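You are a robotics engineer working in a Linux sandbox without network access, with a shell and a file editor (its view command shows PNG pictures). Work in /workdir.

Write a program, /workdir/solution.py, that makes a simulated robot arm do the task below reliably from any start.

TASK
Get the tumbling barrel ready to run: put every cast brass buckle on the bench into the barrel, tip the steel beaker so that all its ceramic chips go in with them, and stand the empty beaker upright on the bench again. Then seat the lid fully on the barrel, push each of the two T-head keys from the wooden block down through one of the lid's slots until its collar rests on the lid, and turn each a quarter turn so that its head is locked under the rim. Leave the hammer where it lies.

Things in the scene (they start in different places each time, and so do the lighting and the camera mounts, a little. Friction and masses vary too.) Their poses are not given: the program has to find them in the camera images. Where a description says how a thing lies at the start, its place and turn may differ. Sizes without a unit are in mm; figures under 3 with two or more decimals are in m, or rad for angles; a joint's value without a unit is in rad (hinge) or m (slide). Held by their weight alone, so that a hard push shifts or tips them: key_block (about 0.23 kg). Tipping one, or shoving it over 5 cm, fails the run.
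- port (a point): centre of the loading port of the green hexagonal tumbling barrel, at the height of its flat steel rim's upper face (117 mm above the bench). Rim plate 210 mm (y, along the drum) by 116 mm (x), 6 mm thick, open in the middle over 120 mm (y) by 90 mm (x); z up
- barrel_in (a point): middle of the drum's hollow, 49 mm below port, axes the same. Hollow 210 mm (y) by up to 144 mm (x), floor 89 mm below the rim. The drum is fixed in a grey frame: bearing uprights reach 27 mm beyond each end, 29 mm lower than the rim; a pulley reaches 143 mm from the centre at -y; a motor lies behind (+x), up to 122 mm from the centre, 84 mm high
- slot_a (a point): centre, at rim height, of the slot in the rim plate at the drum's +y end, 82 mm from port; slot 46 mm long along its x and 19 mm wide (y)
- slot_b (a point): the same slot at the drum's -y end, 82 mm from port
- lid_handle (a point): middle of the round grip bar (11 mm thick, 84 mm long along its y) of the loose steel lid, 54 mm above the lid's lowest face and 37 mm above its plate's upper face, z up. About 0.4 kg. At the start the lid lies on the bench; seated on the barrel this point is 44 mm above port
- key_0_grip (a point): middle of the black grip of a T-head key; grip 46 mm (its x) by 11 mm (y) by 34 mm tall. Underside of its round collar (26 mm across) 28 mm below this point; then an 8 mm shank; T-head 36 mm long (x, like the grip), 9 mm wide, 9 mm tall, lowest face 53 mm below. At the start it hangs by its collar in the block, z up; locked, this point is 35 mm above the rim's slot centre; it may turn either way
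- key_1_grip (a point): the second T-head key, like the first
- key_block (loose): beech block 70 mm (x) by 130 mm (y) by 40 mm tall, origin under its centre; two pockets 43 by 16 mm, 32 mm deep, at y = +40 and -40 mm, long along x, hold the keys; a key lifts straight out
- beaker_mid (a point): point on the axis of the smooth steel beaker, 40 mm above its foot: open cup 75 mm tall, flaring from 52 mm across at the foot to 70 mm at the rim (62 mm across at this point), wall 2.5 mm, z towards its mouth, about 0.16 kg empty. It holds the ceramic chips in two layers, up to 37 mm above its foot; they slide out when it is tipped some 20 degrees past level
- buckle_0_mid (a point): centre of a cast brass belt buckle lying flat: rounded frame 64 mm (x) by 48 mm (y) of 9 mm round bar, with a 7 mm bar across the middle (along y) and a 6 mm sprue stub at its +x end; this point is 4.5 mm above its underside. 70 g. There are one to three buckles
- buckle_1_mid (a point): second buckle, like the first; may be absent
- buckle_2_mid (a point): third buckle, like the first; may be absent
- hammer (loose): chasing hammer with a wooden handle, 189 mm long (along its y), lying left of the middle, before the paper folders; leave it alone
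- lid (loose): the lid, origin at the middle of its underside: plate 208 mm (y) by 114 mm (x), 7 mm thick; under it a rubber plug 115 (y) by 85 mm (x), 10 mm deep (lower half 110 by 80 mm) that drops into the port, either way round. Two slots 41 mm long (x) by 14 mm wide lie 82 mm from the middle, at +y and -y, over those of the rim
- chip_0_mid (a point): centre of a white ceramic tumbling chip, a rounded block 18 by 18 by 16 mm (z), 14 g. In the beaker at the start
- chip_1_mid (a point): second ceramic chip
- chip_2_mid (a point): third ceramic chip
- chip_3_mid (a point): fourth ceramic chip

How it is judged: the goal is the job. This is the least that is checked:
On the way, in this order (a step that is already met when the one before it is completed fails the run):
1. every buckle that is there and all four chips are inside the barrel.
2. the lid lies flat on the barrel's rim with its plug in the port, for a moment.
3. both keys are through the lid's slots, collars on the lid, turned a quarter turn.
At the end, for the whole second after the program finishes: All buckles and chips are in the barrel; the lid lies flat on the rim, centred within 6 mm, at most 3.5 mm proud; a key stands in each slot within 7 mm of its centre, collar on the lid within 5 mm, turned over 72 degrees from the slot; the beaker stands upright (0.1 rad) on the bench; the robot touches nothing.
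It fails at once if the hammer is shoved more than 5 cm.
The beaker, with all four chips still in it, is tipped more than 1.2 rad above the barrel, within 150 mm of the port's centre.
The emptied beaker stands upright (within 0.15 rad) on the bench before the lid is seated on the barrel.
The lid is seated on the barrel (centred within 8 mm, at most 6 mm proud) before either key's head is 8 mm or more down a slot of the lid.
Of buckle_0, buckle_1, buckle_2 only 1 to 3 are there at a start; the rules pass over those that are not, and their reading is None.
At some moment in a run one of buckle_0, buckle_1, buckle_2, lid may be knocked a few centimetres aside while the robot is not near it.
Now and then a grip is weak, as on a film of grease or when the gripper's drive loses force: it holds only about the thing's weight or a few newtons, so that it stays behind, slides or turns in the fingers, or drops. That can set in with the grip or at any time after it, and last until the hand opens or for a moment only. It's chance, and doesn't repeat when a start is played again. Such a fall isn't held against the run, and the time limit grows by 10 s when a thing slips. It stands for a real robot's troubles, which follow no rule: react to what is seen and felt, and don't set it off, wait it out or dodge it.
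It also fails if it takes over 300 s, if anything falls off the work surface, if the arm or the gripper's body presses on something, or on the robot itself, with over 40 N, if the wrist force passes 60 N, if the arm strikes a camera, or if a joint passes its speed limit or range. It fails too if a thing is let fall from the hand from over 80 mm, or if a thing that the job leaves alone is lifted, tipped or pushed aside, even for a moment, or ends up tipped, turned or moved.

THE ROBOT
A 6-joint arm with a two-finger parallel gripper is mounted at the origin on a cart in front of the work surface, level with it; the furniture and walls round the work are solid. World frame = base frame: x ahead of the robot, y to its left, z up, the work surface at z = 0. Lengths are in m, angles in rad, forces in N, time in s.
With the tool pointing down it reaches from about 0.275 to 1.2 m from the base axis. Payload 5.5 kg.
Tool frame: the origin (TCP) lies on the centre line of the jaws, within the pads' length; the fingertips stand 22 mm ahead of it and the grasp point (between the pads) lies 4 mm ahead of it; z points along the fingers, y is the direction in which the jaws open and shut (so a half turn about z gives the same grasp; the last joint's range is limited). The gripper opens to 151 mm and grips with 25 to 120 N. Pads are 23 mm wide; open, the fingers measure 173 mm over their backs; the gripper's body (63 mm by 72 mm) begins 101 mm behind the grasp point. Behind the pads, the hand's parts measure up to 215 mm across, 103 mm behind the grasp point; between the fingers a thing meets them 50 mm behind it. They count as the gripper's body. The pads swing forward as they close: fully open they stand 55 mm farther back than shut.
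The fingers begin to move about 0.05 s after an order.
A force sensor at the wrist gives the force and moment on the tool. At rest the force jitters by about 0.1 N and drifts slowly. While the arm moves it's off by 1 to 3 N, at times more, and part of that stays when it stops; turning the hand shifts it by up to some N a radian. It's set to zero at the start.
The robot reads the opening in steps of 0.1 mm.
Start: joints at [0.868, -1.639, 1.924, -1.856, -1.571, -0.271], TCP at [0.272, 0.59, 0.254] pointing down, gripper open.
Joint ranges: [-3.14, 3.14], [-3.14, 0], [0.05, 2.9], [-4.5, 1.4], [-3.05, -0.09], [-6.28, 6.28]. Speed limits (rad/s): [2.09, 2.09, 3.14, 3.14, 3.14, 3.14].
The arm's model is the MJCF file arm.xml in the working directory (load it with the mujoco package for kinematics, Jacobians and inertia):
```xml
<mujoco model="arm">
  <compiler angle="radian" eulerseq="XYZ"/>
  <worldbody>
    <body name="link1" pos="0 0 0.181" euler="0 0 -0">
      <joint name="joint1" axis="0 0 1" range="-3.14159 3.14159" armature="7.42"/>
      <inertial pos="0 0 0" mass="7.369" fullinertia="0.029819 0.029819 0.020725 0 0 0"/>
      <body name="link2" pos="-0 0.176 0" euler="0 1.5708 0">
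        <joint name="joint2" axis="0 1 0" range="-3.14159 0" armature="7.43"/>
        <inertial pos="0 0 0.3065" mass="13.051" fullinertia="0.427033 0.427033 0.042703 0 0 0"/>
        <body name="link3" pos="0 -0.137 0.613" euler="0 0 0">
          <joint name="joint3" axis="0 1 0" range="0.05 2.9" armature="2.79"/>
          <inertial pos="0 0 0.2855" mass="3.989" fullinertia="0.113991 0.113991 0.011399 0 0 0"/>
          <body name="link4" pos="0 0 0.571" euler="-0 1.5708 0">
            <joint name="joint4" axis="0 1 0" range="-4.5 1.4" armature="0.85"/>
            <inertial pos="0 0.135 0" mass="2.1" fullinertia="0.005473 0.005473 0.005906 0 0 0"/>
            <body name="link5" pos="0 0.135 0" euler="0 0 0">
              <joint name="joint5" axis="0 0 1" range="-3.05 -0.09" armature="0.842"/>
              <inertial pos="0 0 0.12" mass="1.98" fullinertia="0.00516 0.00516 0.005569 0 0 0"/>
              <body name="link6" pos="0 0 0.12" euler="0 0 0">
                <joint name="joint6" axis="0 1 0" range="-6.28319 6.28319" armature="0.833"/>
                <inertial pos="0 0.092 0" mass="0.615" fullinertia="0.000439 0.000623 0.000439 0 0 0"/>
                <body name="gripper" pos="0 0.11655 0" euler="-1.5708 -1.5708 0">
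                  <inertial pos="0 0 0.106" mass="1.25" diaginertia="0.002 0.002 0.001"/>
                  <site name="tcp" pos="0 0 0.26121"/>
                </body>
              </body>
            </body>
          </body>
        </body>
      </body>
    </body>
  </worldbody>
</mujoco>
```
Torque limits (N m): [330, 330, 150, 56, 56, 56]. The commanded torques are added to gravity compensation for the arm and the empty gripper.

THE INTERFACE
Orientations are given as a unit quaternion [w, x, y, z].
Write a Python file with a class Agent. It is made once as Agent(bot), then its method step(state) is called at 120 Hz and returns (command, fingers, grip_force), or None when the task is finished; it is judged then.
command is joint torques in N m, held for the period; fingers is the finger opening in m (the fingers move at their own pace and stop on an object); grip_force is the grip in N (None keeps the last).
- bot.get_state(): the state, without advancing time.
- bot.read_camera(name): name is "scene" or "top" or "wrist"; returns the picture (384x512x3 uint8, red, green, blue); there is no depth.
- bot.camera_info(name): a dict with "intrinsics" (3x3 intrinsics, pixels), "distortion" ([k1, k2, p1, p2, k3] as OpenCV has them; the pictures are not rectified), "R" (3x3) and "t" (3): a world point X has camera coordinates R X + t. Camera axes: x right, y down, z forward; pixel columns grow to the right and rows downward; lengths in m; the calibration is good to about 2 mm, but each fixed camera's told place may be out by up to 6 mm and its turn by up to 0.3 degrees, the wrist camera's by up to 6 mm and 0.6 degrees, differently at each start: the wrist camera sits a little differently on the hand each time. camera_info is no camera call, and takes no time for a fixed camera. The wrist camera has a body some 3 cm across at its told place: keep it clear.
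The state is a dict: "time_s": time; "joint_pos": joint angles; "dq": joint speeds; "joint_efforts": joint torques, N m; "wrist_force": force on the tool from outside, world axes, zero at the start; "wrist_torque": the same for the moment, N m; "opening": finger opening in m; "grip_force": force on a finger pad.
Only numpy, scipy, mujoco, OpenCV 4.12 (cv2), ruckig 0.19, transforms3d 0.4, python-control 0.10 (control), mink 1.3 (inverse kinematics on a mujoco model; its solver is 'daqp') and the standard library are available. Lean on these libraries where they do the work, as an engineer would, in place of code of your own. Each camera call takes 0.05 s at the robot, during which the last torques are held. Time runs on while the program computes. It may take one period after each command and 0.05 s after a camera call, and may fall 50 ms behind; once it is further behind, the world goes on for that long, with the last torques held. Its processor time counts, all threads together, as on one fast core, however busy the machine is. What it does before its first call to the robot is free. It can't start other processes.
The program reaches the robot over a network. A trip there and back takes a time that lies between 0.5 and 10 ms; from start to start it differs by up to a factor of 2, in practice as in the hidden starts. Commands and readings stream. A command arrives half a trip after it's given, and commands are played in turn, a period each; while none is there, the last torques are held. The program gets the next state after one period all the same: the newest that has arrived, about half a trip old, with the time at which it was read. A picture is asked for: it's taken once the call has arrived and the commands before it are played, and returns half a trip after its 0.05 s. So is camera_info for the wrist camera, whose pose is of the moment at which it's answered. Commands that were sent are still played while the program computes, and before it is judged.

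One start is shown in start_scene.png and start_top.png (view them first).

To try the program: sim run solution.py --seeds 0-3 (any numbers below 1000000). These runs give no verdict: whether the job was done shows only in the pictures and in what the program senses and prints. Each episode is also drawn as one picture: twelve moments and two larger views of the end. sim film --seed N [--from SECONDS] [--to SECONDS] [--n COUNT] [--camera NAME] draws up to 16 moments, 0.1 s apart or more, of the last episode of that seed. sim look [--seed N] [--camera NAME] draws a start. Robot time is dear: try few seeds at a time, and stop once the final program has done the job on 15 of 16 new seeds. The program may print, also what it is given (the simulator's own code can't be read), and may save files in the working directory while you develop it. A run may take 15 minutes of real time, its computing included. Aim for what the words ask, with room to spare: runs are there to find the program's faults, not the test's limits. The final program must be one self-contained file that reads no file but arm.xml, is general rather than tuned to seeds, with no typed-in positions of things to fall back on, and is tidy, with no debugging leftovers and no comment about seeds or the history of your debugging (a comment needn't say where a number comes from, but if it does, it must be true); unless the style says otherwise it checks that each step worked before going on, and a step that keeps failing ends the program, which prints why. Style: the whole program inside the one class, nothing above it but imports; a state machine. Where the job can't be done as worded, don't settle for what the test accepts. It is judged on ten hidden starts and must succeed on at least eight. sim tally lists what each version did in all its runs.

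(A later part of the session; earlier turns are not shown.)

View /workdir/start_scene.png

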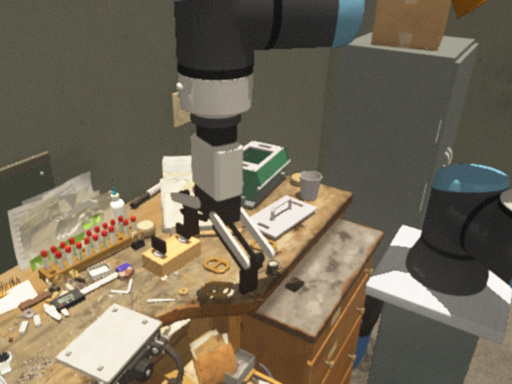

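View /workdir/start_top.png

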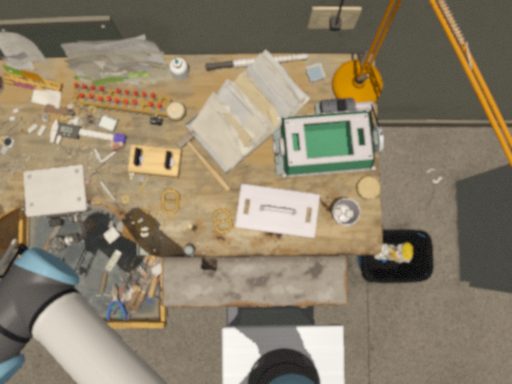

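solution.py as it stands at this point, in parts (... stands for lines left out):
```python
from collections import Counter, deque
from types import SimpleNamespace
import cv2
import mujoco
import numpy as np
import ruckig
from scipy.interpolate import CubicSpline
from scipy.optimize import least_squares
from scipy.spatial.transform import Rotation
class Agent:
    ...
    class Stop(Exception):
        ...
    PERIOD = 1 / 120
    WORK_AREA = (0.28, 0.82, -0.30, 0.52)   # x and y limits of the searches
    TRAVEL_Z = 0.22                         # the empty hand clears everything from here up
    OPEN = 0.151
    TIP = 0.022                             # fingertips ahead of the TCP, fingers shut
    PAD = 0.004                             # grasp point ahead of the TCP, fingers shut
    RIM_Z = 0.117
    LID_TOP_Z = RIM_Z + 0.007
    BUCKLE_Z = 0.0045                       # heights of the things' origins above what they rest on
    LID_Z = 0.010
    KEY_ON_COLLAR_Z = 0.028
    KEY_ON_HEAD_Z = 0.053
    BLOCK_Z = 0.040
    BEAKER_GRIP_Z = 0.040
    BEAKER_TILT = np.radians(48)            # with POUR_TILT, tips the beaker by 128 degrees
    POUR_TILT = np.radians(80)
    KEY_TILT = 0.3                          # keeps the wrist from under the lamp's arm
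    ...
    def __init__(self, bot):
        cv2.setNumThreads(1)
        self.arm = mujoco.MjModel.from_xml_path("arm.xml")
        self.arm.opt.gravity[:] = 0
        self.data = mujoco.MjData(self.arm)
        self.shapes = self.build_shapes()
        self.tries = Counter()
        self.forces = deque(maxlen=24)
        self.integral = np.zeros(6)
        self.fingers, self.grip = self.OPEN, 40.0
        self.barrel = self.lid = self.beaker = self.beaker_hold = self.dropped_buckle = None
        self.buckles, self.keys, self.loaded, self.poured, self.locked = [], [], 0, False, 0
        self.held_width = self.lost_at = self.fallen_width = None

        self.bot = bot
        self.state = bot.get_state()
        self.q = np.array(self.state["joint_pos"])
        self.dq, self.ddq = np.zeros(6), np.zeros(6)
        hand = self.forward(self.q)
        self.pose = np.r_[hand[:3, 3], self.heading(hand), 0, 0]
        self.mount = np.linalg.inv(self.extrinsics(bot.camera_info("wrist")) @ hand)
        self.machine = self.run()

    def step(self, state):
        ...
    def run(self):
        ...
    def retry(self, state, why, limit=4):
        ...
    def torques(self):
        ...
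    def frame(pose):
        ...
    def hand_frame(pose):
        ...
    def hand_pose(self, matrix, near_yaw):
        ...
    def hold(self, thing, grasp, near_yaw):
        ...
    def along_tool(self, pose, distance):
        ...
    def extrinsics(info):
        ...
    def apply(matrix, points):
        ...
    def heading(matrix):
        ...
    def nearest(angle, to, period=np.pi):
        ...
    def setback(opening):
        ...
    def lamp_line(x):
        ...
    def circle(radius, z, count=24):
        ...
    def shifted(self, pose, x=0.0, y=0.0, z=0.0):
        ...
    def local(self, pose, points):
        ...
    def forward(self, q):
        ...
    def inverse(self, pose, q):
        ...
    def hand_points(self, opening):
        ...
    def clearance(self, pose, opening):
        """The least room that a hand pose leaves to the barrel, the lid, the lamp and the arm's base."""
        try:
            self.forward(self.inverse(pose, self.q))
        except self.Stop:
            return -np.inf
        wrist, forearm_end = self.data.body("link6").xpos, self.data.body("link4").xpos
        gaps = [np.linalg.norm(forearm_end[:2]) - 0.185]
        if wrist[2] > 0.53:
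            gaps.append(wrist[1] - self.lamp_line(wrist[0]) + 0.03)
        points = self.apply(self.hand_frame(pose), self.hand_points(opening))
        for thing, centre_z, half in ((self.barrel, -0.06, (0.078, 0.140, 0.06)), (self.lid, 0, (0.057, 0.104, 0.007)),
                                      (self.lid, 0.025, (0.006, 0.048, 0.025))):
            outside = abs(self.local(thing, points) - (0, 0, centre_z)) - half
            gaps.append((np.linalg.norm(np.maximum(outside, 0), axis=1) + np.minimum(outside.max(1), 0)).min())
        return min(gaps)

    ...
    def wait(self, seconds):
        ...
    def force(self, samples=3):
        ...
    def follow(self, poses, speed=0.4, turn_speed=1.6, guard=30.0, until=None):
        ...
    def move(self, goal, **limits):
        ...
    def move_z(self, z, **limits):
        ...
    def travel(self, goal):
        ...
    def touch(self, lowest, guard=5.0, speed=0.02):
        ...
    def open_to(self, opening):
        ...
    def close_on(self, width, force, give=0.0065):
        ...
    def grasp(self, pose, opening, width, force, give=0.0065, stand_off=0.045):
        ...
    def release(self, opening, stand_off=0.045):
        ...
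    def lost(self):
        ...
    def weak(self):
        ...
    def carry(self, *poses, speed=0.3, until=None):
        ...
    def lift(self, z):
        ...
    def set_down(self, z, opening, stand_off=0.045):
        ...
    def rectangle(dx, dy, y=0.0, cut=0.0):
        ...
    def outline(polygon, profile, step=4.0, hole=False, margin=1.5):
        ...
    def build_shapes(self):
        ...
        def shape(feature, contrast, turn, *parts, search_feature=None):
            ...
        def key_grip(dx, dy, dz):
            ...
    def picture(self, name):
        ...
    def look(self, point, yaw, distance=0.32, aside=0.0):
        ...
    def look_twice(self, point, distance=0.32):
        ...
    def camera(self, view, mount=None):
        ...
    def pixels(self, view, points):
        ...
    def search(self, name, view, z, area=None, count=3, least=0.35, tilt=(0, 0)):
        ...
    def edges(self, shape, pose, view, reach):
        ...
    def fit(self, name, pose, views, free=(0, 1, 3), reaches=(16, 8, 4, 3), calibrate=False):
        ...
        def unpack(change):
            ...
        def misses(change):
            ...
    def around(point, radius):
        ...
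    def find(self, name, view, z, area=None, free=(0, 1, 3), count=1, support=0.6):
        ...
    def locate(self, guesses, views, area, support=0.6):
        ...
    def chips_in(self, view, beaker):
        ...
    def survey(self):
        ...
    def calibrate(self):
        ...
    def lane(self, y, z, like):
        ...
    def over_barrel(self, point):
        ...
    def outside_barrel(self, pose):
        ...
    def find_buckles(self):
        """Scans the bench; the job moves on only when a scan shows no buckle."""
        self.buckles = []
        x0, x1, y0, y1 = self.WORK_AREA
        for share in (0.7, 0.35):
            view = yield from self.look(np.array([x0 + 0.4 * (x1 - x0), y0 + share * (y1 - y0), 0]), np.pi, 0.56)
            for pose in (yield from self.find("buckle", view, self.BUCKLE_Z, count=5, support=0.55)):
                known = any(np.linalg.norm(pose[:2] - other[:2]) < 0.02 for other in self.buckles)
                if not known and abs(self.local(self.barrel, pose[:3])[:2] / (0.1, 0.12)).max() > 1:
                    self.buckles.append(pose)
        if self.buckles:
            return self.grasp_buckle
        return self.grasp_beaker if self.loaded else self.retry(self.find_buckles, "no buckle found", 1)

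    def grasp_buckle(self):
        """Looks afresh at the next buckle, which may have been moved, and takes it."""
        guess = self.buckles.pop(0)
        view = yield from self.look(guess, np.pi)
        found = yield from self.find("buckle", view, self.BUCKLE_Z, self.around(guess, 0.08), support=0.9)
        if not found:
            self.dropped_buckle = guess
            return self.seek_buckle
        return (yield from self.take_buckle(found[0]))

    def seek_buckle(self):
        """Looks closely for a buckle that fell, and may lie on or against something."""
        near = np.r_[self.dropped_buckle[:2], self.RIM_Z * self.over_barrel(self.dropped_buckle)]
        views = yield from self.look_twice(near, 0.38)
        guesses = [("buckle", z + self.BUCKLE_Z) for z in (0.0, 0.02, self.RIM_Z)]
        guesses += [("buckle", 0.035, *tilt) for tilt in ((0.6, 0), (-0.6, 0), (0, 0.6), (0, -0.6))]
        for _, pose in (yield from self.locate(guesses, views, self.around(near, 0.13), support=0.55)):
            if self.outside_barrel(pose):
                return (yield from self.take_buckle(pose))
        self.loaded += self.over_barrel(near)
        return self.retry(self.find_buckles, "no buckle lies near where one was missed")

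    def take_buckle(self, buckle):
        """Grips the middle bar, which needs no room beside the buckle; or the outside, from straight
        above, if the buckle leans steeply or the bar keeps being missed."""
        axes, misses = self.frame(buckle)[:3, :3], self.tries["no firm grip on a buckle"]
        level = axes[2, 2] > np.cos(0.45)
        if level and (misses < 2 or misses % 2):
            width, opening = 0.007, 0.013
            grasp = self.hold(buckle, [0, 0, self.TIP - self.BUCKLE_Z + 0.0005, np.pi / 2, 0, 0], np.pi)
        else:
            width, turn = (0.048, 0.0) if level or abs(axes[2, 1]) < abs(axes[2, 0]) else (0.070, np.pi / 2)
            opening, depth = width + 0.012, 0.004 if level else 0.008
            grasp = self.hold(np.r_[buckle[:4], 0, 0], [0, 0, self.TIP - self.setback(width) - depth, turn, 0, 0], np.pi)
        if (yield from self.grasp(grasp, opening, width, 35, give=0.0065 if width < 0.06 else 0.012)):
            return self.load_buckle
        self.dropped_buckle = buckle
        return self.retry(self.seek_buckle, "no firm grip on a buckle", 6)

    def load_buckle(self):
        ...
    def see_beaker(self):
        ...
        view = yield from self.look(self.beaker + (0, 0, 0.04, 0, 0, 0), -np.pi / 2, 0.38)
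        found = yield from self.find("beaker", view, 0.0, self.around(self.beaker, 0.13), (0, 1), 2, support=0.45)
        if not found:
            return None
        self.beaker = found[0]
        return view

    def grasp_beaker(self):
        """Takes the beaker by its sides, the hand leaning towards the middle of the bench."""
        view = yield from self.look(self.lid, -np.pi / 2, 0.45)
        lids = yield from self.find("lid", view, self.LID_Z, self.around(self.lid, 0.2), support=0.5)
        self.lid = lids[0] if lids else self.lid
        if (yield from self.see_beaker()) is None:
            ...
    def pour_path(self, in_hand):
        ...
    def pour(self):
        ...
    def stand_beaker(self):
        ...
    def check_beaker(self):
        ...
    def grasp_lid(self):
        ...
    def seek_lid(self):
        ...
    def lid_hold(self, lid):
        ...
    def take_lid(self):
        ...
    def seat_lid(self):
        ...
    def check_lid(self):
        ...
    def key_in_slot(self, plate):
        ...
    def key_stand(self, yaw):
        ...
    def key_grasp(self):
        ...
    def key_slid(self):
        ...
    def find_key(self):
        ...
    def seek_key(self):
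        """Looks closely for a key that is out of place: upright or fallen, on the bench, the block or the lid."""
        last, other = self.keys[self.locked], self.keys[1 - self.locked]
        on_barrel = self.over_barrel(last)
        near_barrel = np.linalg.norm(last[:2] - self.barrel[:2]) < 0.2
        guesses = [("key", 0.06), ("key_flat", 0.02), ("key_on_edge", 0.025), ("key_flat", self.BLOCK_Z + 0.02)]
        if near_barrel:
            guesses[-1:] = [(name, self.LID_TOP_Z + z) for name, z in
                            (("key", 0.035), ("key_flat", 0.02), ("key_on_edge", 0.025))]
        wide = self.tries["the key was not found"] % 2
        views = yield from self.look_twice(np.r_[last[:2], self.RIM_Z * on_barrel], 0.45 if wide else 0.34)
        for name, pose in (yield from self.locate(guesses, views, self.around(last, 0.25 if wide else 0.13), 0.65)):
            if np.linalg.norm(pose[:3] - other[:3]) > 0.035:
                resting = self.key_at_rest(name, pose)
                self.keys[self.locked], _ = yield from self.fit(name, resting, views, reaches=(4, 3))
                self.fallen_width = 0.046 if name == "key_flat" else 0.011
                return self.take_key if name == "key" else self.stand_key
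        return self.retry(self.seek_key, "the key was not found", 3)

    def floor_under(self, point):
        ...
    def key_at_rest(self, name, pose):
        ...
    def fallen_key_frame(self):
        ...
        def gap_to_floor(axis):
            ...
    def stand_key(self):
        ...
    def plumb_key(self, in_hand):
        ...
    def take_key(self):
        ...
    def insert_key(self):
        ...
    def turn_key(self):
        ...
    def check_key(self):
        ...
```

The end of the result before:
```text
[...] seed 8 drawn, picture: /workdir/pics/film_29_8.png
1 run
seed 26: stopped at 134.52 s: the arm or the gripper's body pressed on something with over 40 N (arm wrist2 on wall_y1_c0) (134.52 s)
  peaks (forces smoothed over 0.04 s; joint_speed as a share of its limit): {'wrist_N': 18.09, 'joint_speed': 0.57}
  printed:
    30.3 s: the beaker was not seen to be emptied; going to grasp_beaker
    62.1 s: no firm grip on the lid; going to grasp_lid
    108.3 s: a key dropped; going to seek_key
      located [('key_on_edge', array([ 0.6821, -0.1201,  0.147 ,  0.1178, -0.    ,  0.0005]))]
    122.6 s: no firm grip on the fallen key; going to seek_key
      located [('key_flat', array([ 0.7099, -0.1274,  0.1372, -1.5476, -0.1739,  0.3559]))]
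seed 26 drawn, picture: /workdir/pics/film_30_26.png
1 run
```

```bash
cd /workdir; sim film --seed 26 --from 106.5 --to 123 --n 16 --camera wrist
```

View /workdir/pics/part_4_26.png

```text
picture: /workdir/pics/part_4_26.png
```

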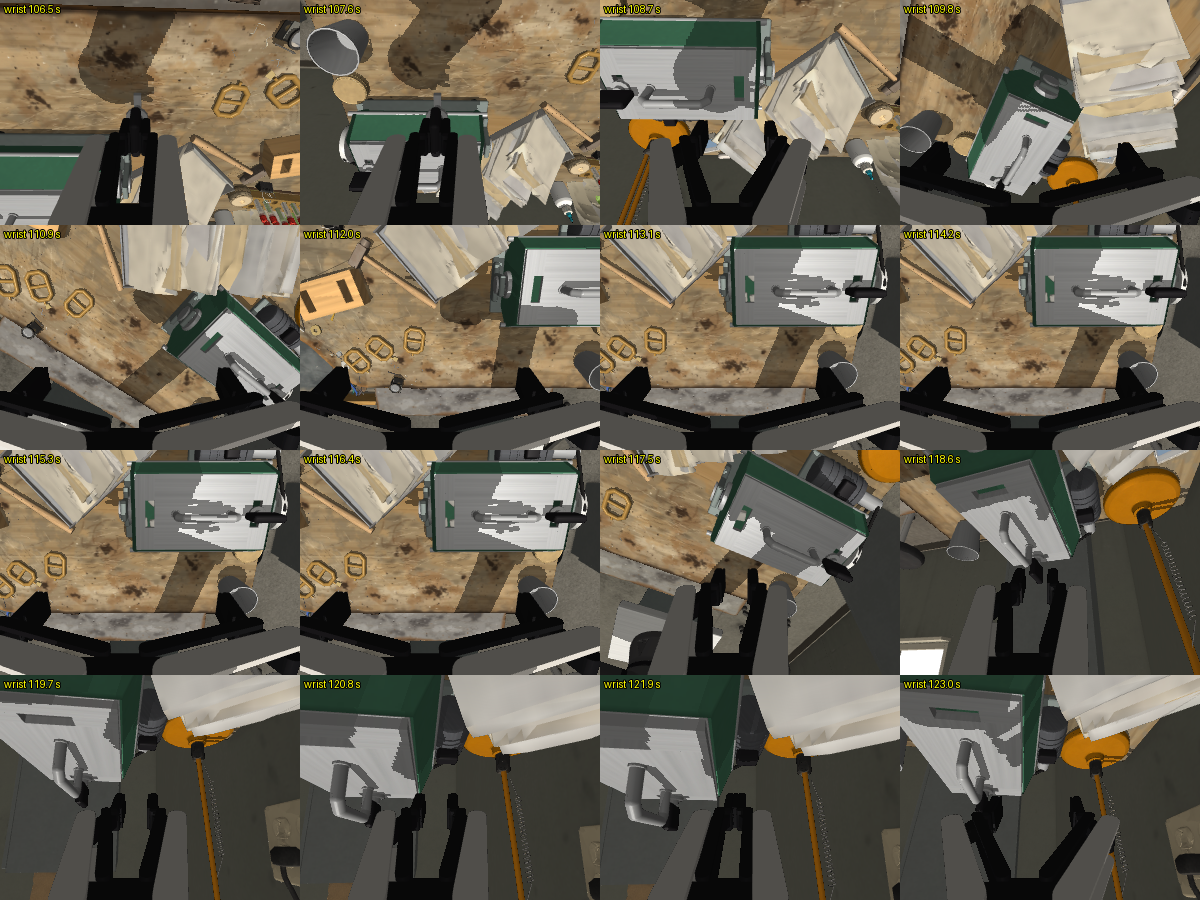

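```bash
cd /workdir; python - <<'E'
exec(open('/workdir/dev/ed.py').read())
R("""            if np.linalg.norm(pose[:3] - other[:3]) > 0.035:
""","""            x, y, z = self.local(self.barrel, pose[:3])
            can_lie_there = self.over_barrel(pose) if z > -0.02 else x < -0.07 or abs(y) > 0.16
            if can_lie_there and np.linalg.norm(pose[:3] - other[:3]) > 0.035:
""")
R("""leaves to the barrel, the lid, the lamp and the arm's base.""","""leaves to the barrel, the lid, the lamp, the wall and the arm's base.""")
R("""[np.linalg.norm(forearm_end[:2]) - 0.185]""","""[np.linalg.norm(forearm_end[:2]) - 0.185, self.WORK_AREA[1] - 0.07 - wrist[0]]""")
R("""        return (yield from self.take_buckle(found[0]))
""","""        self.buckle = found[0]
        return self.take_buckle
""")
R("""                return (yield from self.take_buckle(pose))
""","""                self.buckle = pose
                return self.take_buckle
""")
R("def take_buckle(self, buckle):","def take_buckle(self):")
R("""        axes, misses = self.frame(buckle)[:3, :3], self.tries["no firm grip on a buckle"]""","""        buckle, misses = self.buckle, self.tries["no firm grip on a buckle"]
        axes = self.frame(buckle)[:3, :3]""")
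R("""        self.dropped_buckle = buckle
""","")
R("""        guess = self.buckles.pop(0)
        view = yield from self.look(guess, np.pi)
        found = yield from self.find("buckle", view, self.BUCKLE_Z, self.around(guess, 0.08), support=0.9)
        if not found:
            self.dropped_buckle = guess
            return""","""        self.buckle = self.buckles.pop(0)
        view = yield from self.look(self.buckle, np.pi)
        found = yield from self.find("buckle", view, self.BUCKLE_Z, self.around(self.buckle, 0.08), support=0.8)
        if not found:
            return""")
s=s.replace("self.dropped_buckle","self.buckle").replace("grasp_buckle","next_buckle").replace("grasp_lid","find_lid").replace("grasp_beaker","take_beaker")
W()
E
sed -i 's/grasp_lid/find_lid/;s/grasp_beaker/take_beaker/' dev/x_*.py; awk 'length>120{print FILENAME": "FNR}' solution.py; cat solution.py | sed -n 1,330p
```

```bash
cd /workdir; sed -n '330,720p' solution.py
```

```text
solution.py: 588
solution.py: 692
from collections import Counter, deque
from types import SimpleNamespace

import cv2
import mujoco
import numpy as np
import ruckig
from scipy.interpolate import CubicSpline
from scipy.optimize import least_squares
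from scipy.spatial.transform import Rotation


class Agent:
    """Loads a tumbling barrel, seats its lid and locks it with two keys.

    A state machine: each state is a generator that yields once a control period
    and returns the next state. Things are found by fitting their outlines to the
    pictures. A thing's pose is (x, y, z, yaw, pitch, roll). The hand's pose is
    (x, y, z, yaw, tilt, spin): yaw points from the tool axis to the wrist camera,
    tilt leans the hand towards that side, and spin turns it about its own axis.
    """

    class Stop(Exception):
        """The job cannot go on."""

    PERIOD = 1 / 120
    WORK_AREA = (0.28, 0.82, -0.30, 0.52)   # x and y limits of the searches
    TRAVEL_Z = 0.22                         # the empty hand clears everything from here up
    OPEN = 0.151
    TIP = 0.022                             # fingertips ahead of the TCP, fingers shut
    PAD = 0.004                             # grasp point ahead of the TCP, fingers shut

    RIM_Z = 0.117
    LID_TOP_Z = RIM_Z + 0.007
    BUCKLE_Z = 0.0045                       # heights of the things' origins above what they rest on
    LID_Z = 0.010
    KEY_ON_COLLAR_Z = 0.028
    KEY_ON_HEAD_Z = 0.053
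    BLOCK_Z = 0.040

    BEAKER_GRIP_Z = 0.040
    BEAKER_TILT = np.radians(48)            # with POUR_TILT, tips the beaker by 128 degrees
    POUR_TILT = np.radians(80)
    KEY_TILT = 0.3                          # keeps the wrist from under the lamp's arm

    # ------------------------------------------------------------------ set-up and control

    def __init__(self, bot):
        cv2.setNumThreads(1)
        self.arm = mujoco.MjModel.from_xml_path("arm.xml")
        self.arm.opt.gravity[:] = 0
        self.data = mujoco.MjData(self.arm)
        self.shapes = self.build_shapes()
        self.tries = Counter()
        self.forces = deque(maxlen=24)
        self.integral = np.zeros(6)
        self.fingers, self.grip = self.OPEN, 40.0
        self.barrel = self.lid = self.beaker = self.beaker_hold = self.buckle = None
        self.buckles, self.keys, self.loaded, self.poured, self.locked = [], [], 0, False, 0
        self.held_width = self.lost_at = self.fallen_width = None

        self.bot = bot
        self.state = bot.get_state()
        self.q = np.array(self.state["joint_pos"])
        self.dq, self.ddq = np.zeros(6), np.zeros(6)
        hand = self.forward(self.q)
        self.pose = np.r_[hand[:3, 3], self.heading(hand), 0, 0]
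        self.mount = np.linalg.inv(self.extrinsics(bot.camera_info("wrist")) @ hand)
        self.machine = self.run()

    def step(self, state):
        self.state = state
        self.forces.append(np.array(state["wrist_force"]))
        if self.held_width and self.lost_at is None and state["opening"] < 0.5 * self.held_width:
            self.lost_at = self.pose[:3].copy()
        try:
            next(self.machine)
        except StopIteration:
            return None
        return self.torques(), max(self.fingers, 0.0), self.grip

    def run(self):
        state = self.survey
        try:
            while state is not None:
                state = yield from state()
            print("done: barrel loaded, lid seated, both keys locked")
        except self.Stop as reason:
            print(f"stopped in {state.__name__}: {reason}")

    def retry(self, state, why, limit=4):
        """Counts a failure and returns the state to go on with, unless it keeps happening."""
        self.tries[why] += 1
        if self.tries[why] > limit:
            raise self.Stop(f"{why} ({self.tries[why]} times)")
        print(f"{self.state['time_s']:.1f} s: {why}; going to {state.__name__}")
        return state

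    def torques(self):
        """Computed-torque tracking, with a bounded integral for friction and the load."""
        omega, limit = 22.0, np.array([6, 9, 7, 3, 3, 1.5])
        self.data.qpos[:], self.data.qvel[:] = self.state["joint_pos"], self.dq
        mujoco.mj_forward(self.arm, self.data)
        mass = np.zeros((6, 6))
        mujoco.mj_fullM(self.arm, self.data, mass)
        spring = omega ** 2 * (self.q - self.state["joint_pos"])
        damper = 1.7 * omega * (self.dq - self.state["dq"])
        self.integral = np.clip(self.integral + 5 * self.PERIOD * mass @ spring, -limit, limit)
        return mass @ (self.ddq + spring + damper) + self.data.qfrc_bias + self.integral

    # ------------------------------------------------------------------ geometry

    @staticmethod
    def frame(pose):
        matrix = np.eye(4)
        matrix[:3, :3] = Rotation.from_euler("ZYX", pose[3:]).as_matrix()
        matrix[:3, 3] = pose[:3]
        return matrix

    @staticmethod
    def hand_frame(pose):
        matrix = np.eye(4)
        matrix[:3, :3] = Rotation.from_euler("ZYZ", pose[3:]).as_matrix() * (1, -1, -1)
        matrix[:3, 3] = pose[:3]
        return matrix

    def hand_pose(self, matrix, near_yaw):
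        """The pose of a hand frame, its overall turn lying nearest to a given yaw."""
        m = matrix[:3, :3] * (1, -1, -1)
        total = self.nearest(np.arctan2(m[1, 0] - m[0, 1], m[0, 0] + m[1, 1]), near_yaw, 2 * np.pi)
        yaw = self.nearest(np.arctan2(m[1, 2], m[0, 2]), total) if np.hypot(*m[:2, 2]) > 1e-6 else total
        tilt = np.arctan2(m[0, 2] * np.cos(yaw) + m[1, 2] * np.sin(yaw), m[2, 2])
        return np.r_[matrix[:3, 3], yaw, tilt, total - yaw]

    def hold(self, thing, grasp, near_yaw):
        """The hand pose for a grasp given in the frame of a thing that is the same half turned."""
        poses = [self.hand_pose(self.frame(thing) @ self.frame([0, 0, 0, turn, 0, 0]) @ self.hand_frame(grasp),
                                near_yaw) for turn in (0, np.pi)]
        return min(poses, key=lambda pose: abs(pose[3] + pose[5] - near_yaw))

    def along_tool(self, pose, distance):
        return np.r_[self.apply(self.hand_frame(pose), (0, 0, distance)), pose[3:]]

    @staticmethod
    def extrinsics(info):
        matrix = np.eye(4)
        matrix[:3, :3], matrix[:3, 3] = info["R"], info["t"]
        return matrix

    @staticmethod
    def apply(matrix, points):
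        return np.asarray(points) @ matrix[:3, :3].T + matrix[:3, 3]

    @staticmethod
    def heading(matrix):
        return np.arctan2(matrix[1, 0], matrix[0, 0])

    @staticmethod
    def nearest(angle, to, period=np.pi):
        """The angle, shifted by whole periods to lie nearest to another."""
        return angle + period * np.round((to - angle) / period)

    @staticmethod
    def setback(opening):
        """How far the pads have swung back, on links 80 mm long, at an opening."""
        return 0.08 - np.sqrt(0.08 ** 2 - (opening / 2) ** 2)

    @staticmethod
    def lamp_line(x):
        """A lamp's arm overhangs the bench; a raised wrist clears it left of this y."""
        return 0.5 * x - 0.415

    @staticmethod
    def circle(radius, z, count=24):
        angles = np.linspace(0, 2 * np.pi, count, endpoint=False)
        return np.c_[radius * np.cos(angles), radius * np.sin(angles), np.full(count, z)]

    def shifted(self, pose, x=0.0, y=0.0, z=0.0):
        """A thing's pose, moved along its own axes."""
        return np.r_[self.apply(self.frame(pose), (x, y, z)), pose[3:]]

    def local(self, pose, points):
        return self.apply(np.linalg.inv(self.frame(pose)), points)

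    def forward(self, q):
        self.data.qpos[:] = q
        mujoco.mj_kinematics(self.arm, self.data)
        matrix = np.eye(4)
        matrix[:3, :3], matrix[:3, 3] = self.data.site_xmat[0].reshape(3, 3), self.data.site_xpos[0]
        return matrix

    def inverse(self, pose, q):
        goal, jacobian = self.hand_frame(pose), np.zeros((6, 6))
        for _ in range(30):
            hand = self.forward(q)
            turn = Rotation.from_matrix(goal[:3, :3] @ hand[:3, :3].T).as_rotvec()
            error = np.r_[goal[:3, 3] - hand[:3, 3], turn]
            if abs(error).max() < 1e-7:
                if np.all((q > self.arm.jnt_range[:, 0] + 0.03) & (q < self.arm.jnt_range[:, 1] - 0.03)):
                    return q
                break
            mujoco.mj_comPos(self.arm, self.data)
            mujoco.mj_jacSite(self.arm, self.data, jacobian[:3], jacobian[3:], 0)
            change = np.linalg.solve(jacobian, error)
            q = q + change / max(1.0, abs(change).max() / 0.3)
        raise self.Stop(f"the pose {np.round(pose, 3)} is out of reach")

    def hand_points(self, opening):
        """Points on the outside of the fingers and the gripper's body, in the tool frame."""
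        back, half = self.setback(opening), opening / 2
        sections = np.array([(0.012, half + 0.011, self.TIP - back), (0.012, half + 0.022, -0.020 - back),
                             (0.024, half + 0.034, -0.030 - back), (0.032, 0.042, -0.100), (0.036, 0.042, -0.200)])
        sections = np.concatenate([np.linspace(a, b, 5) for a, b in zip(sections, sections[1:])])
        return np.concatenate([sections * (x, y, 1) for x in (-1, 1) for y in (-1, -0.5, 0, 0.5, 1)])

    def clearance(self, pose, opening):
        """The least room that a hand pose leaves to the barrel, the lid, the lamp, the wall and the arm's base."""
        try:
            self.forward(self.inverse(pose, self.q))
        except self.Stop:
            return -np.inf
        wrist, forearm_end = self.data.body("link6").xpos, self.data.body("link4").xpos
        gaps = [np.linalg.norm(forearm_end[:2]) - 0.185, self.WORK_AREA[1] - 0.07 - wrist[0]]
        if wrist[2] > 0.53:
            gaps.append(wrist[1] - self.lamp_line(wrist[0]) + 0.03)
        points = self.apply(self.hand_frame(pose), self.hand_points(opening))
        for thing, centre_z, half in ((self.barrel, -0.06, (0.078, 0.140, 0.06)), (self.lid, 0, (0.057, 0.104, 0.007)),
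                                      (self.lid, 0.025, (0.006, 0.048, 0.025))):
            outside = abs(self.local(thing, points) - (0, 0, centre_z)) - half
            gaps.append((np.linalg.norm(np.maximum(outside, 0), axis=1) + np.minimum(outside.max(1), 0)).min())
        return min(gaps)

    # ------------------------------------------------------------------ motion

    def wait(self, seconds):
        end = self.state["time_s"] + seconds
        while self.state["time_s"] < end:
            yield

    def force(self, samples=3):
        return np.mean(list(self.forces)[-samples:], axis=0)

    def follow(self, poses, speed=0.4, turn_speed=1.6, guard=30.0, until=None):
        """Moves the hand through evenly spaced poses. False if it ended early: at once on a
        change of force over the guard, or by braking when the until test came true."""
        knots, joints = np.linspace(0, 1, len(poses)), [self.q]
        for pose in poses[1:]:
            joints.append(self.inverse(pose, joints[-1]))
        joint_path, hand_path = CubicSpline(knots, joints), CubicSpline(knots, poses)
        length = max(np.linalg.norm(hand_path(knots, 1)[:, :3], axis=1).max(), 1e-4)
        sweep = max(abs(joint_path(knots, 1)).max(), 1e-4)
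        planner, plan, timing = ruckig.Ruckig(1), ruckig.InputParameter(1), ruckig.Trajectory(1)
        acceleration = min(1.2 / length, 4.0 / sweep)
        plan.target_position = [1.0]
        plan.max_velocity = [min(speed / length, turn_speed / sweep)]
        plan.max_acceleration, plan.max_jerk = [acceleration], [10 * acceleration]
        planner.calculate(plan, timing)
        yield
        start, rest, complete = self.state["time_s"], self.force(12), True
        while True:
            elapsed = self.state["time_s"] - start
            (s,), (ds,), (dds,) = timing.at_time(min(elapsed, timing.duration))
            self.pose, self.q, self.dq = hand_path(s), joint_path(s), joint_path(s, 1) * ds
            self.ddq = joint_path(s, 1) * dds + joint_path(s, 2) * ds ** 2
            if elapsed >= timing.duration:
                return complete
            if np.linalg.norm(self.force() - rest) > guard:
                self.pose[:3] = self.forward(self.state["joint_pos"])[:3, 3]
                self.q, self.dq, self.ddq = self.inverse(self.pose, self.q), np.zeros(6), np.zeros(6)
                return False
            if complete and until is not None and until():
                plan.control_interface = ruckig.ControlInterface.Velocity
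                plan.current_position, plan.current_velocity, plan.current_acceleration = [s], [ds], [dds]
                planner.calculate(plan, timing)
                start, complete = self.state["time_s"], False
            yield

    def move(self, goal, **limits):
        return self.follow(np.linspace(self.pose, goal, 15), **limits)

    def move_z(self, z, **limits):
        return self.move(np.r_[self.pose[:2], z, self.pose[3:]], **limits)

    def travel(self, goal):
        """Takes the empty hand to a pose, passing over the barrel only at the travel height."""
        line = np.linspace(self.pose[:3], goal[:3], 20)
        near_barrel = (abs(self.local(self.barrel, line)[:, :2]) < (0.19, 0.24)).all(1).any()
        floor = self.TRAVEL_Z if near_barrel else 0.12
        rise = self.pose.copy()
        rise[2], rise[4] = max(rise[2], floor), np.clip(rise[4], -0.4, 0.4)
        for pose in (rise, np.r_[goal[:2], max(goal[2], floor), goal[3:]], goal):
            if abs(pose - self.pose).max() > 1e-4 and not (yield from self.move(pose)):
                raise self.Stop("the hand ran into something")

    def touch(self, lowest, guard=5.0, speed=0.02):
        """Lowers the hand slowly. True if it met something before the lowest height."""
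        yield from self.wait(0.2)
        return not (yield from self.move_z(lowest, speed=speed, guard=guard))

    # ------------------------------------------------------------------ gripping

    def open_to(self, opening):
        """Sets the opening. A held thing is let go slowly, since the pads drag it as they swing back."""
        if self.held_width and not self.lost():
            self.fingers = self.state["opening"] - 0.003
            for _ in range(60):
                self.fingers = min(self.fingers + 0.018 * self.PERIOD, opening)
                yield
        self.fingers, self.held_width = opening, None
        end = self.state["time_s"] + 1.5
        while abs(self.state["opening"] - opening) > 0.001 and self.state["time_s"] < end:
            yield

    def close_on(self, width, force, give=0.0065):
        """Shuts the fingers gently, the hand rising as the pads swing forward against the thing.
        True if they hold something of the given width firmly; the pads give on thin bars."""
        self.grip, rest = force, self.force()[2]
        while self.fingers > width - give - 0.005:
            self.fingers -= self.PERIOD * (0.12 if self.fingers > width + 0.004 else 0.03)
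            self.pose[2] += 0.0015 * self.PERIOD * max(self.force()[2] - rest - 1.0, 0.0)
            self.q = self.inverse(self.pose, self.q)
            yield
        self.fingers = 0.0
        yield from self.wait(0.15)
        self.held_width, self.lost_at = self.state["opening"], None
        return max(width - give, 0.001) < self.held_width < width + 0.002 and not self.weak()

    def grasp(self, pose, opening, width, force, give=0.0065, stand_off=0.045):
        """Comes in along the tool axis and grips. Backs out again, returning False, if that fails."""
        self.fingers = opening
```

```text
        self.fingers = opening
        yield from self.travel(self.along_tool(pose, -stand_off))
        yield from self.open_to(opening)
        if (yield from self.move(self.along_tool(pose, -0.012), speed=0.07, guard=8)):
            yield from self.move(pose, speed=0.025, guard=6)
        if np.linalg.norm(self.pose[:3] - pose[:3]) < 0.002 and (yield from self.close_on(width, force, give)):
            return True
        yield from self.release(opening, stand_off)
        return False

    def release(self, opening, stand_off=0.045):
        yield from self.open_to(opening)
        yield from self.move(self.along_tool(self.pose, -stand_off), speed=0.15)

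    def lost(self):
        """Whether the fingers have closed past the thing that they held."""
        return self.lost_at is not None

    def weak(self):
        return self.lost() or self.state["grip_force"] < 0.5 * self.grip

    def carry(self, *poses, speed=0.3, until=None):
        """Moves a held thing from pose to pose. False, and stopped, once it is lost or the test comes true."""
        for pose in poses:
            if not (yield from self.move(pose, speed=speed, guard=20, until=until or self.lost)):
                return False
        return not self.lost()

    def lift(self, z):
        """Lifts a held thing straight up. False if the grip gives on the way."""
        return self.carry(np.r_[self.pose[:2], z, self.pose[3:]], speed=0.2, until=self.weak)

    def set_down(self, z, opening, stand_off=0.045):
        """Lowers a held thing, which may have slid, until it rests with the hand near height z; lets go."""
        if not self.lost():
            if self.pose[2] > z + 0.035:
                yield from self.move_z(z + 0.03, speed=0.2, guard=10)
            yield from self.touch(z - 0.002, speed=0.025)
        yield from self.release(opening, stand_off)

    # ------------------------------------------------------------------ shapes of the things

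    @staticmethod
    def rectangle(dx, dy, y=0.0, cut=0.0):
        a, b = dx / 2, dy / 2
        half = [(a, cut - b), (a, b - cut), (a - cut, b), (cut - a, b)] if cut else [(a, -b), (a, b)]
        return np.vstack([half, np.negative(half)]) + (0, y)

    @staticmethod
    def outline(polygon, profile, step=4.0, hole=False, margin=1.5):
        """Samples a polygon (mm), material on the left. Each sample has a point for each
        (inset, height) of the side's profile; a camera sees the outermost as the edge."""
        polygon = polygon[::-1] if hole else polygon
        points, tangents = [], []
        for a, b in zip(polygon, np.roll(polygon, -1, axis=0)):
            span = np.linalg.norm(b - a) - 2 * margin
            along = (b - a) / np.linalg.norm(b - a)
            inward = np.array([-along[1], along[0]])
            count = max(1, round(span / step))
            for s in margin + (np.arange(count) + 0.5) / count * span:
                points.append([[*(a + s * along + inset * inward), z] for inset, z in profile])
                tangents.append([*along, 0.0])
        return np.array(points) / 1000, np.array(tangents)

    def build_shapes(self):
        """Each shape names the feature that falls, by its contrast at least, across its outline,
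        and the turn over which it is sought."""
        def shape(feature, contrast, turn, *parts, search_feature=None):
            points, tangents = map(np.concatenate, zip(*parts))
            return SimpleNamespace(feature=feature, search_feature=search_feature or feature, contrast=contrast,
                                   turn=turn, points=points, tangents=tangents)

        def key_grip(dx, dy, dz):
            rounded = [(4.15 - 4 * np.cos(a), np.sign(a) * (dz / 2 - 4.15) + 4 * np.sin(a))
                       for a in (0.8, 0.4, 0.01, -0.01, -0.4, -0.8)]
            return shape("dark", 0.3, np.pi, outline(box(dx, dy), rounded, 1.5, margin=4), search_feature="black")

        box, outline = self.rectangle, self.outline
        rim, plate, thin, thin_top = [(0, 0), (0, -6)], [(0, 7), (0, 0)], [(0, 0)], [(0, 7)]
        window = np.array([(3.5, -15), (16.5, -15), (23, -8.5), (23, 8.5), (16.5, 15), (3.5, 15)])
        lid_slots = [outline(box(41, 14, y), plate, 2, hole=True) for y in (-82, 82)]
        return dict(
            barrel=shape("grey", 0.15, np.pi, outline(box(116, 210), thin * 2), outline(box(90, 120), rim, hole=True),
                         *[outline(box(46, 19, y), rim, hole=True) for y in (-82, 82)]),
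            lid=shape("grey", 0.15, np.pi, outline(box(114, 208), plate), *lid_slots),
            lid_on_rim=shape("pale", 0.15, np.pi, outline(box(114, 208), thin_top, 8),
                             *[outline(box(41, 14, y), thin_top, 2, hole=True) for y in (-82, 82)]),
            lid_slots=shape("grey", 0.10, np.pi, *lid_slots),
            beaker=shape("grey", 0.15, 0, outline(self.circle(35, 0, 48)[:, :2], [(0, 75), (9, 0)])),
            buckle=shape("vivid", 0.15, np.pi, outline(box(64, 48, cut=11.5), thin, 3),
                         outline(window, thin, 3, hole=True), outline(-window, thin, 3, hole=True)),
            key_pair=shape("dark", 0.5, np.pi, *[outline(box(46, 14, y), thin, 2) for y in (-40, 40)]),
            key_head=shape("grey", 0.15, 0, outline(box(36, 9), [(0, -52), (0, -58)], 1.5)),   # hung from a pinch
            key=key_grip(46, 11, 34),
            key_flat=key_grip(46, 34, 11),      # a fallen key's shank runs along y, one way or the other
            key_on_edge=key_grip(11, 34, 46))

    # ------------------------------------------------------------------ vision

    def picture(self, name):
        """A view: the camera, and the picture as features. Shadows hardly change grey and vivid;
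        black is flat except on dark colourless things, and dark places their edges best."""
        yield from self.wait(0.2)
        on_hand = name == "wrist"
        hand = self.forward(self.state["joint_pos"]) if on_hand else None
        image, info = self.bot.read_camera(name), self.bot.camera_info(name)
        channels = cv2.split(np.log(image.astype(np.float32) + 8))
        high, low = np.max(channels, axis=0), np.min(channels, axis=0)
        view = SimpleNamespace(image=image, hand=hand, told=self.extrinsics(info), matrix=np.array(info["intrinsics"]),
                               distortion=np.array(info["distortion"]), rows=len(image),
                               grey=low - high, vivid=high - low, pale=low, dark=-high,
                               black=np.maximum(low - 2 * high, -4.8))
        if on_hand:
            fingertip = self.apply(hand, (0.014, 0, self.TIP - self.setback(self.state["opening"])))
            view.rows = self.pixels(view, fingertip)[1] - 2
        yield from self.wait(0.1)
        return view

    def look(self, point, yaw, distance=0.32, aside=0.0):
        """A wrist view of a point, from above and with the fingers out of the way."""
        self.fingers, self.held_width = self.OPEN, None
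        pose = np.array([0, 0, 0, yaw, 0, 0.0])
        camera = self.hand_frame(pose) @ self.mount
        ray = camera[:3, :3] @ (aside, -0.22, 1.0)
        pose[:3] = point[:3] + ray * distance / ray[2] - camera[:3, 3]
        pose[1] = max(pose[1], self.lamp_line(pose[0]))
        yield from self.travel(pose)
        yield from self.open_to(self.OPEN)
        return (yield from self.picture("wrist"))

    def look_twice(self, point, distance=0.32):
        """Two views from different places, which together give heights and tilts."""
        views = []
        for aside in (0.4, 0.0):
            yaw = 0.0 if point[0] > self.barrel[0] - 0.08 and point[1] < self.barrel[1] + 0.2 else np.pi
            views.append((yield from self.look(point, yaw, distance, aside if yaw == 0 else -aside)))
        return views

    def camera(self, view, mount=None):
        """The transform from the world to a view's camera."""
        if view.hand is None:
            return view.told
        return np.linalg.inv(view.hand @ (self.mount if mount is None else mount))

    def pixels(self, view, points):
        seen = self.apply(self.camera(view), points.reshape(-1, 3))
        flat = cv2.projectPoints(seen, np.zeros(3), np.zeros(3), view.matrix, view.distortion)[0]
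        return flat.reshape(*points.shape[:-1], 2)

    def search(self, name, view, z, area=None, count=3, least=0.35, tilt=(0, 0)):
        """Poses at which a shape at height z, of a given pitch and roll, best matches the edges in a view."""
        shape, cell = self.shapes[name], 0.002
        x0, x1, y0, y1 = area or self.WORK_AREA
        plane = self.camera(view)[:3] @ [[cell, 0, x0], [0, cell, y0], [0, 0, z + shape.points[0, 0, 2]], [0, 0, 1]]
        u, v = cv2.initUndistortRectifyMap(view.matrix, view.distortion, np.linalg.inv(plane), np.eye(3),
                                           (int((x1 - x0) / cell), int((y1 - y0) / cell)), cv2.CV_32FC1)
        feature = cv2.GaussianBlur(getattr(view, shape.search_feature), (3, 3), 0.6)
        flat = cv2.GaussianBlur(cv2.remap(feature, u, v, cv2.INTER_LINEAR, borderMode=cv2.BORDER_REPLICATE), (0, 0), 1)
        slopes = np.array([cv2.Sobel(flat, -1, 1, 0), cv2.Sobel(flat, -1, 0, 1)]) / 8
        seen = (u > 0) & (u < feature.shape[1] - 1) & (v > 0) & (v < view.rows)
        slopes *= seen / (np.hypot(*slopes) + shape.contrast / 4)
        radius = int(np.linalg.norm(shape.points[..., :2], axis=-1).max() / cell) + 2
        best, yaws = np.full(flat.shape, -1.0), np.zeros(flat.shape)
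        for yaw in np.arange(0, shape.turn + 1e-6, 2 / radius) - shape.turn / 2:
            turn = self.frame([0, 0, 0, yaw, *tilt])[:2, :2]
            column, row = (np.rint(shape.points[:, 0, :2] @ turn.T / cell).astype(int) + radius).T
            tx, ty = turn @ shape.tangents[:, :2].T / len(row)
            kernels = np.zeros((2, 2 * radius + 1, 2 * radius + 1), np.float32)
            np.add.at(kernels, (slice(None), row, column), [-ty, tx])
            score = sum(cv2.filter2D(s, -1, k, borderType=cv2.BORDER_CONSTANT) for s, k in zip(slopes, kernels))
            yaws[score > best] = yaw
            best = np.maximum(best, score)
            yield from self.wait(flat.size * 1.5e-7 + 1e-3)
        poses = []
        for _ in range(count):
            _, score, _, (column, row) = cv2.minMaxLoc(best)
            if score > least:
                poses.append(np.array([x0 + column * cell, y0 + row * cell, z, yaws[row, column], *tilt]))
            cv2.circle(best, (column, row), 15, -1.0, -1)
        return poses

    def edges(self, shape, pose, view, reach):
        """Finds the picture's edges within a reach (pixels) of a shape's outline."""
        place = self.frame(pose)
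        world = self.apply(place, shape.points)
        pixels = self.pixels(view, world)
        along = self.pixels(view, world[:, 0] + 1e-3 * shape.tangents @ place[:3, :3].T) - pixels[:, 0]
        along /= np.linalg.norm(along, axis=1, keepdims=True)
        normals = along[:, ::-1] * (-1, 1)
        outermost = np.arange(len(pixels)), np.einsum("nkc,nc->nk", pixels, normals).argmax(1)
        pixels, points = pixels[outermost], shape.points[outermost]
        offsets = np.arange(-reach - 1, reach + 1.1, 0.5)
        grid = pixels[:, None] + offsets[:, None] * normals[:, None]
        feature = getattr(view, shape.feature)
        profile = np.mean([cv2.remap(feature, np.float32(grid + k * along[:, None]), None, cv2.INTER_LINEAR)
                           for k in (-1, 0, 1)], axis=0)
        drop, offsets = profile[:, :-4] - profile[:, 4:], offsets[2:-2]
        peak = np.clip((drop * (1 - 0.3 * (offsets / reach) ** 2)).argmax(1), 2, len(offsets) - 3)
        window = peak[:, None] + np.arange(-2, 3)
        drop = np.take_along_axis(drop, window, axis=1)
        weights = np.maximum(drop - 0.5 * drop.max(1, keepdims=True), 1e-9)
        hits = pixels + np.average(offsets[window], axis=1, weights=weights)[:, None] * normals
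        hits = cv2.undistortPoints(hits[:, None], view.matrix, view.distortion)[:, 0]
        seen = ((pixels > 3) & (pixels < (feature.shape[1] - 4, view.rows - 3))).all(1)
        good = seen & (drop[:, 2] > shape.contrast)
        return SimpleNamespace(view=view, points=points[good], hits=hits[good], normals=normals[good], seen=seen.sum())

    def fit(self, name, pose, views, free=(0, 1, 3), reaches=(16, 8, 4, 3), calibrate=False):
        """Refines the free parts of a pose, and on request the wrist camera's mount.
        Returns the pose and the share of the outline that the pictures bear out."""
        shape, pose, free = self.shapes[name], np.array(pose, float), list(free)

        def unpack(change):
            moved = pose.copy()
            moved[free] += change[:len(free)]
            return moved, self.mount @ self.frame(change[len(free):]) if calibrate else self.mount

        def misses(change):
            moved, mount = unpack(change)
            place, parts = self.frame(moved), []
            for e in found:
                seen = self.apply(self.camera(e.view, mount) @ place, e.points)
                parts.append(((seen[:, :2] / seen[:, 2:] - e.hits) * e.normals).sum(1) * e.view.matrix[0, 0])
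            return np.concatenate(parts + [5 * change])

        for reach in reaches:
            found = [self.edges(shape, pose, view, reach) for view in views]
            yield
            result = least_squares(misses, np.zeros(len(free) + 6 * calibrate), loss="cauchy", f_scale=reach / 5,
                                   x_scale="jac", max_nfev=10)
            pose, self.mount = unpack(result.x)
            yield from self.wait(0.02)
        inliers = np.sum(abs(result.fun[:-len(result.x)]) < 1.2)
        return pose, inliers / max(sum(e.seen for e in found), len(shape.points) / 2)

    @staticmethod
    def around(point, radius):
        return point[0] - radius, point[0] + radius, point[1] - radius, point[1] + radius

    def find(self, name, view, z, area=None, free=(0, 1, 3), count=1, support=0.6):
        """The poses of a level shape at height z that a wrist view bears out."""
        found = []
        for guess in (yield from self.search(name, view, z, area, count)):
            pose, share = yield from self.fit(name, guess, [view], free, reaches=(6, 4, 3))
            if share > support:
                found.append(pose)
        return found

    def locate(self, guesses, views, area, support=0.6):
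        """Finds things that may lie askew, from guesses of (shape, height[, pitch, roll]).
        Returns pairs of shape and pose, the best first."""
        found = []
        for name, z, *tilt in guesses:
            for pose in (yield from self.search(name, views[-1], z, area, 2, 0.25, tilt or (0, 0))):
                pose, _ = yield from self.fit(name, pose, views[-1:], reaches=(10, 6, 4))
                pose, _ = yield from self.fit(name, pose, views, (0, 1, 2, 3), (12, 6))
                pose, share = yield from self.fit(name, pose, views, range(6), (6, 4, 3, 3))
                above_bench = self.apply(self.frame(pose), self.shapes[name].points)[..., 2].min() > -0.004
                if share > support and above_bench and abs(pose[2] - z) < 0.03 and abs(pose[4:] - (tilt or 0)).max() < 0.6:
                    found.append((share, name, pose))
        return [entry[1:] for entry in sorted(found, key=lambda entry: -entry[0])]

    def chips_in(self, view, beaker):
        """Whether a view into the beaker (a frame) shows chips, which are yellower than its steel."""
        mouth = np.int32(self.pixels(view, self.apply(beaker, self.circle(0.029, 0.075))))
        inside = cv2.fillConvexPoly(np.zeros(view.dark.shape, np.uint8), mouth, 1) > 0
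        usable = inside & (cv2.dilate(view.image.max(2), np.ones((3, 3))) < 220)
        red, green, blue = np.log(cv2.blur(view.image.astype(np.float32), (3, 3))[usable] + 8).T
        yellow = (red + green) / 2 - blue
        return usable.any() and np.sum(yellow > np.percentile(yellow, 30) + 0.05) > 0.02 * inside.sum()

    # ------------------------------------------------------------------ states: finding things

    def survey(self):
        """Finds the barrel, the lid, the beaker and the keys roughly, from the top camera."""
        view, found = (yield from self.picture("top")), []
        for name, z in (("barrel", self.RIM_Z), ("lid", self.LID_Z), ("beaker", 0.0),
                        ("key_pair", self.BLOCK_Z + self.KEY_ON_COLLAR_Z)):
            poses = yield from self.search(name, view, z, count=1)
            if not poses:
                return self.retry(self.survey, f"no {name} in the top view")
            found.append(poses[0])
        self.barrel, self.lid, self.beaker, pair = found
        self.keys = [self.shifted(pair, y=y) for y in (-0.04, 0.04)]
        return self.calibrate

    def calibrate(self):
        """Fits the barrel's pose and the wrist camera's mount to views from several places and sides."""
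        views = []
        for yaw, distance, aside in ((0, 0.33, 0.35), (0, 0.33, 0.0), (np.pi / 2, 0.42, 0.0),
                                     (np.pi / 2, 0.42, 0.3), (np.pi, 0.36, -0.3)):
            views.append((yield from self.look(self.barrel, yaw, distance, aside)))
        rough = yield from self.find("barrel", views[1], self.RIM_Z, self.around(self.barrel, 0.16), support=0.2)
        if not rough:
            return self.retry(self.calibrate, "the barrel is not where the top view showed it", 1)
        self.barrel, share = yield from self.fit("barrel", rough[0], views, reaches=(18, 12, 8, 4, 3, 3),
                                                 calibrate=True)
        if share < 0.6:
            return self.retry(self.calibrate, "the views of the barrel disagree", 1)
        return self.find_buckles

    def lane(self, y, z, like):
        """A hand pose over the strip of bench before the barrel and the hammer, turned like another."""
        return np.r_[self.barrel[0] - 0.175, y, z, like[3:]]

    def over_barrel(self, point):
        return (abs(self.local(self.barrel, point[:3])[:2]) < (0.072, 0.105)).all()

    def outside_barrel(self, pose):
        return not self.over_barrel(pose) or pose[2] > self.RIM_Z - 0.015

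    # ------------------------------------------------------------------ states: buckles

    def find_buckles(self):
        """Scans the bench; the job moves on only when a scan shows no buckle."""
        self.buckles = []
        x0, x1, y0, y1 = self.WORK_AREA
        for share in (0.7, 0.35):
            view = yield from self.look(np.array([x0 + 0.4 * (x1 - x0), y0 + share * (y1 - y0), 0]), np.pi, 0.56)
            for pose in (yield from self.find("buckle", view, self.BUCKLE_Z, count=5, support=0.55)):
                known = any(np.linalg.norm(pose[:2] - other[:2]) < 0.02 for other in self.buckles)
                if not known and abs(self.local(self.barrel, pose[:3])[:2] / (0.1, 0.12)).max() > 1:
                    self.buckles.append(pose)
        if self.buckles:
            return self.next_buckle
        return self.take_beaker if self.loaded else self.retry(self.find_buckles, "no buckle found", 1)

    def next_buckle(self):
        """Looks afresh at the next buckle, which may have been moved, and takes it."""
        self.buckle = self.buckles.pop(0)
        view = yield from self.look(self.buckle, np.pi)
        found = yield from self.find("buckle", view, self.BUCKLE_Z, self.around(self.buckle, 0.08), support=0.8)
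        if not found:
            return self.seek_buckle
        self.buckle = found[0]
        return self.take_buckle

    def seek_buckle(self):
        """Looks closely for a buckle that fell, and may lie on or against something."""
        near = np.r_[self.buckle[:2], self.RIM_Z * self.over_barrel(self.buckle)]
        views = yield from self.look_twice(near, 0.38)
        guesses = [("buckle", z + self.BUCKLE_Z) for z in (0.0, 0.02, self.RIM_Z)]
        guesses += [("buckle", 0.035, *tilt) for tilt in ((0.6, 0), (-0.6, 0), (0, 0.6), (0, -0.6))]
        for _, pose in (yield from self.locate(guesses, views, self.around(near, 0.13), support=0.55)):
            if self.outside_barrel(pose):
                self.buckle = pose
                return self.take_buckle
        self.loaded += self.over_barrel(near)
        return self.retry(self.find_buckles, "no buckle lies near where one was missed")

    def take_buckle(self):
        """Grips the middle bar, which needs no room beside the buckle; or the outside, from straight
        above, if the buckle leans steeply or the bar keeps being missed."""
        buckle, misses = self.buckle, self.tries["no firm grip on a buckle"]
        axes = self.frame(buckle)[:3, :3]
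        level = axes[2, 2] > np.cos(0.45)
        if level and (misses < 2 or misses % 2):
            width, opening = 0.007, 0.013
            grasp = self.hold(buckle, [0, 0, self.TIP - self.BUCKLE_Z + 0.0005, np.pi / 2, 0, 0], np.pi)
        else:
            width, turn = (0.048, 0.0) if level or abs(axes[2, 1]) < abs(axes[2, 0]) else (0.070, np.pi / 2)
            opening, depth = width + 0.012, 0.004 if level else 0.008
            grasp = self.hold(np.r_[buckle[:4], 0, 0], [0, 0, self.TIP - self.setback(width) - depth, turn, 0, 0], np.pi)
        if (yield from self.grasp(grasp, opening, width, 35, give=0.0065 if width < 0.06 else 0.012)):
            return self.load_buckle
        return self.retry(self.seek_buckle, "no firm grip on a buckle", 6)

    def load_buckle(self):
        """Lowers the buckle through the port and lets it go near the drum's floor."""
        spot = self.shifted(self.barrel, y=(0.02, -0.015, 0.005)[self.loaded % 3] if self.held_width < 0.02 else 0.0)
        above = np.array([*spot[:2], self.RIM_Z + 0.075, spot[3] + np.pi, 0, 0])
        if self.over_barrel(self.pose):
            route = [np.r_[self.pose[:2], above[2], self.pose[3:]]]
        else:
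            route = [np.r_[self.pose[:2], 0.12, self.pose[3:]], self.lane(self.barrel[1] + 0.12, above[2], above)]
        if (yield from self.carry(*route, above)):
            yield from self.move_z(self.RIM_Z - 0.045 + self.TIP, speed=0.08, guard=10)
        delivered = self.pose[2] < self.RIM_Z + 0.01 and self.over_barrel(self.pose) and not self.lost()
        yield from self.open_to(self.held_width + 0.011)
        yield from self.wait(0.2)
        if not delivered:
            self.buckle = self.lost_at if self.lost() else self.pose.copy()
            return self.retry(self.seek_buckle, "a buckle slipped on its way into the drum")
        self.loaded += 1
        yield from self.move_z(self.TRAVEL_Z - 0.03, speed=0.2)
        yield from self.move(np.r_[self.barrel[0], self.barrel[1] + 0.05, self.TRAVEL_Z, self.pose[3:]])
        return self.next_buckle if self.buckles else self.find_buckles

    # ------------------------------------------------------------------ states: beaker

    def see_beaker(self):
```

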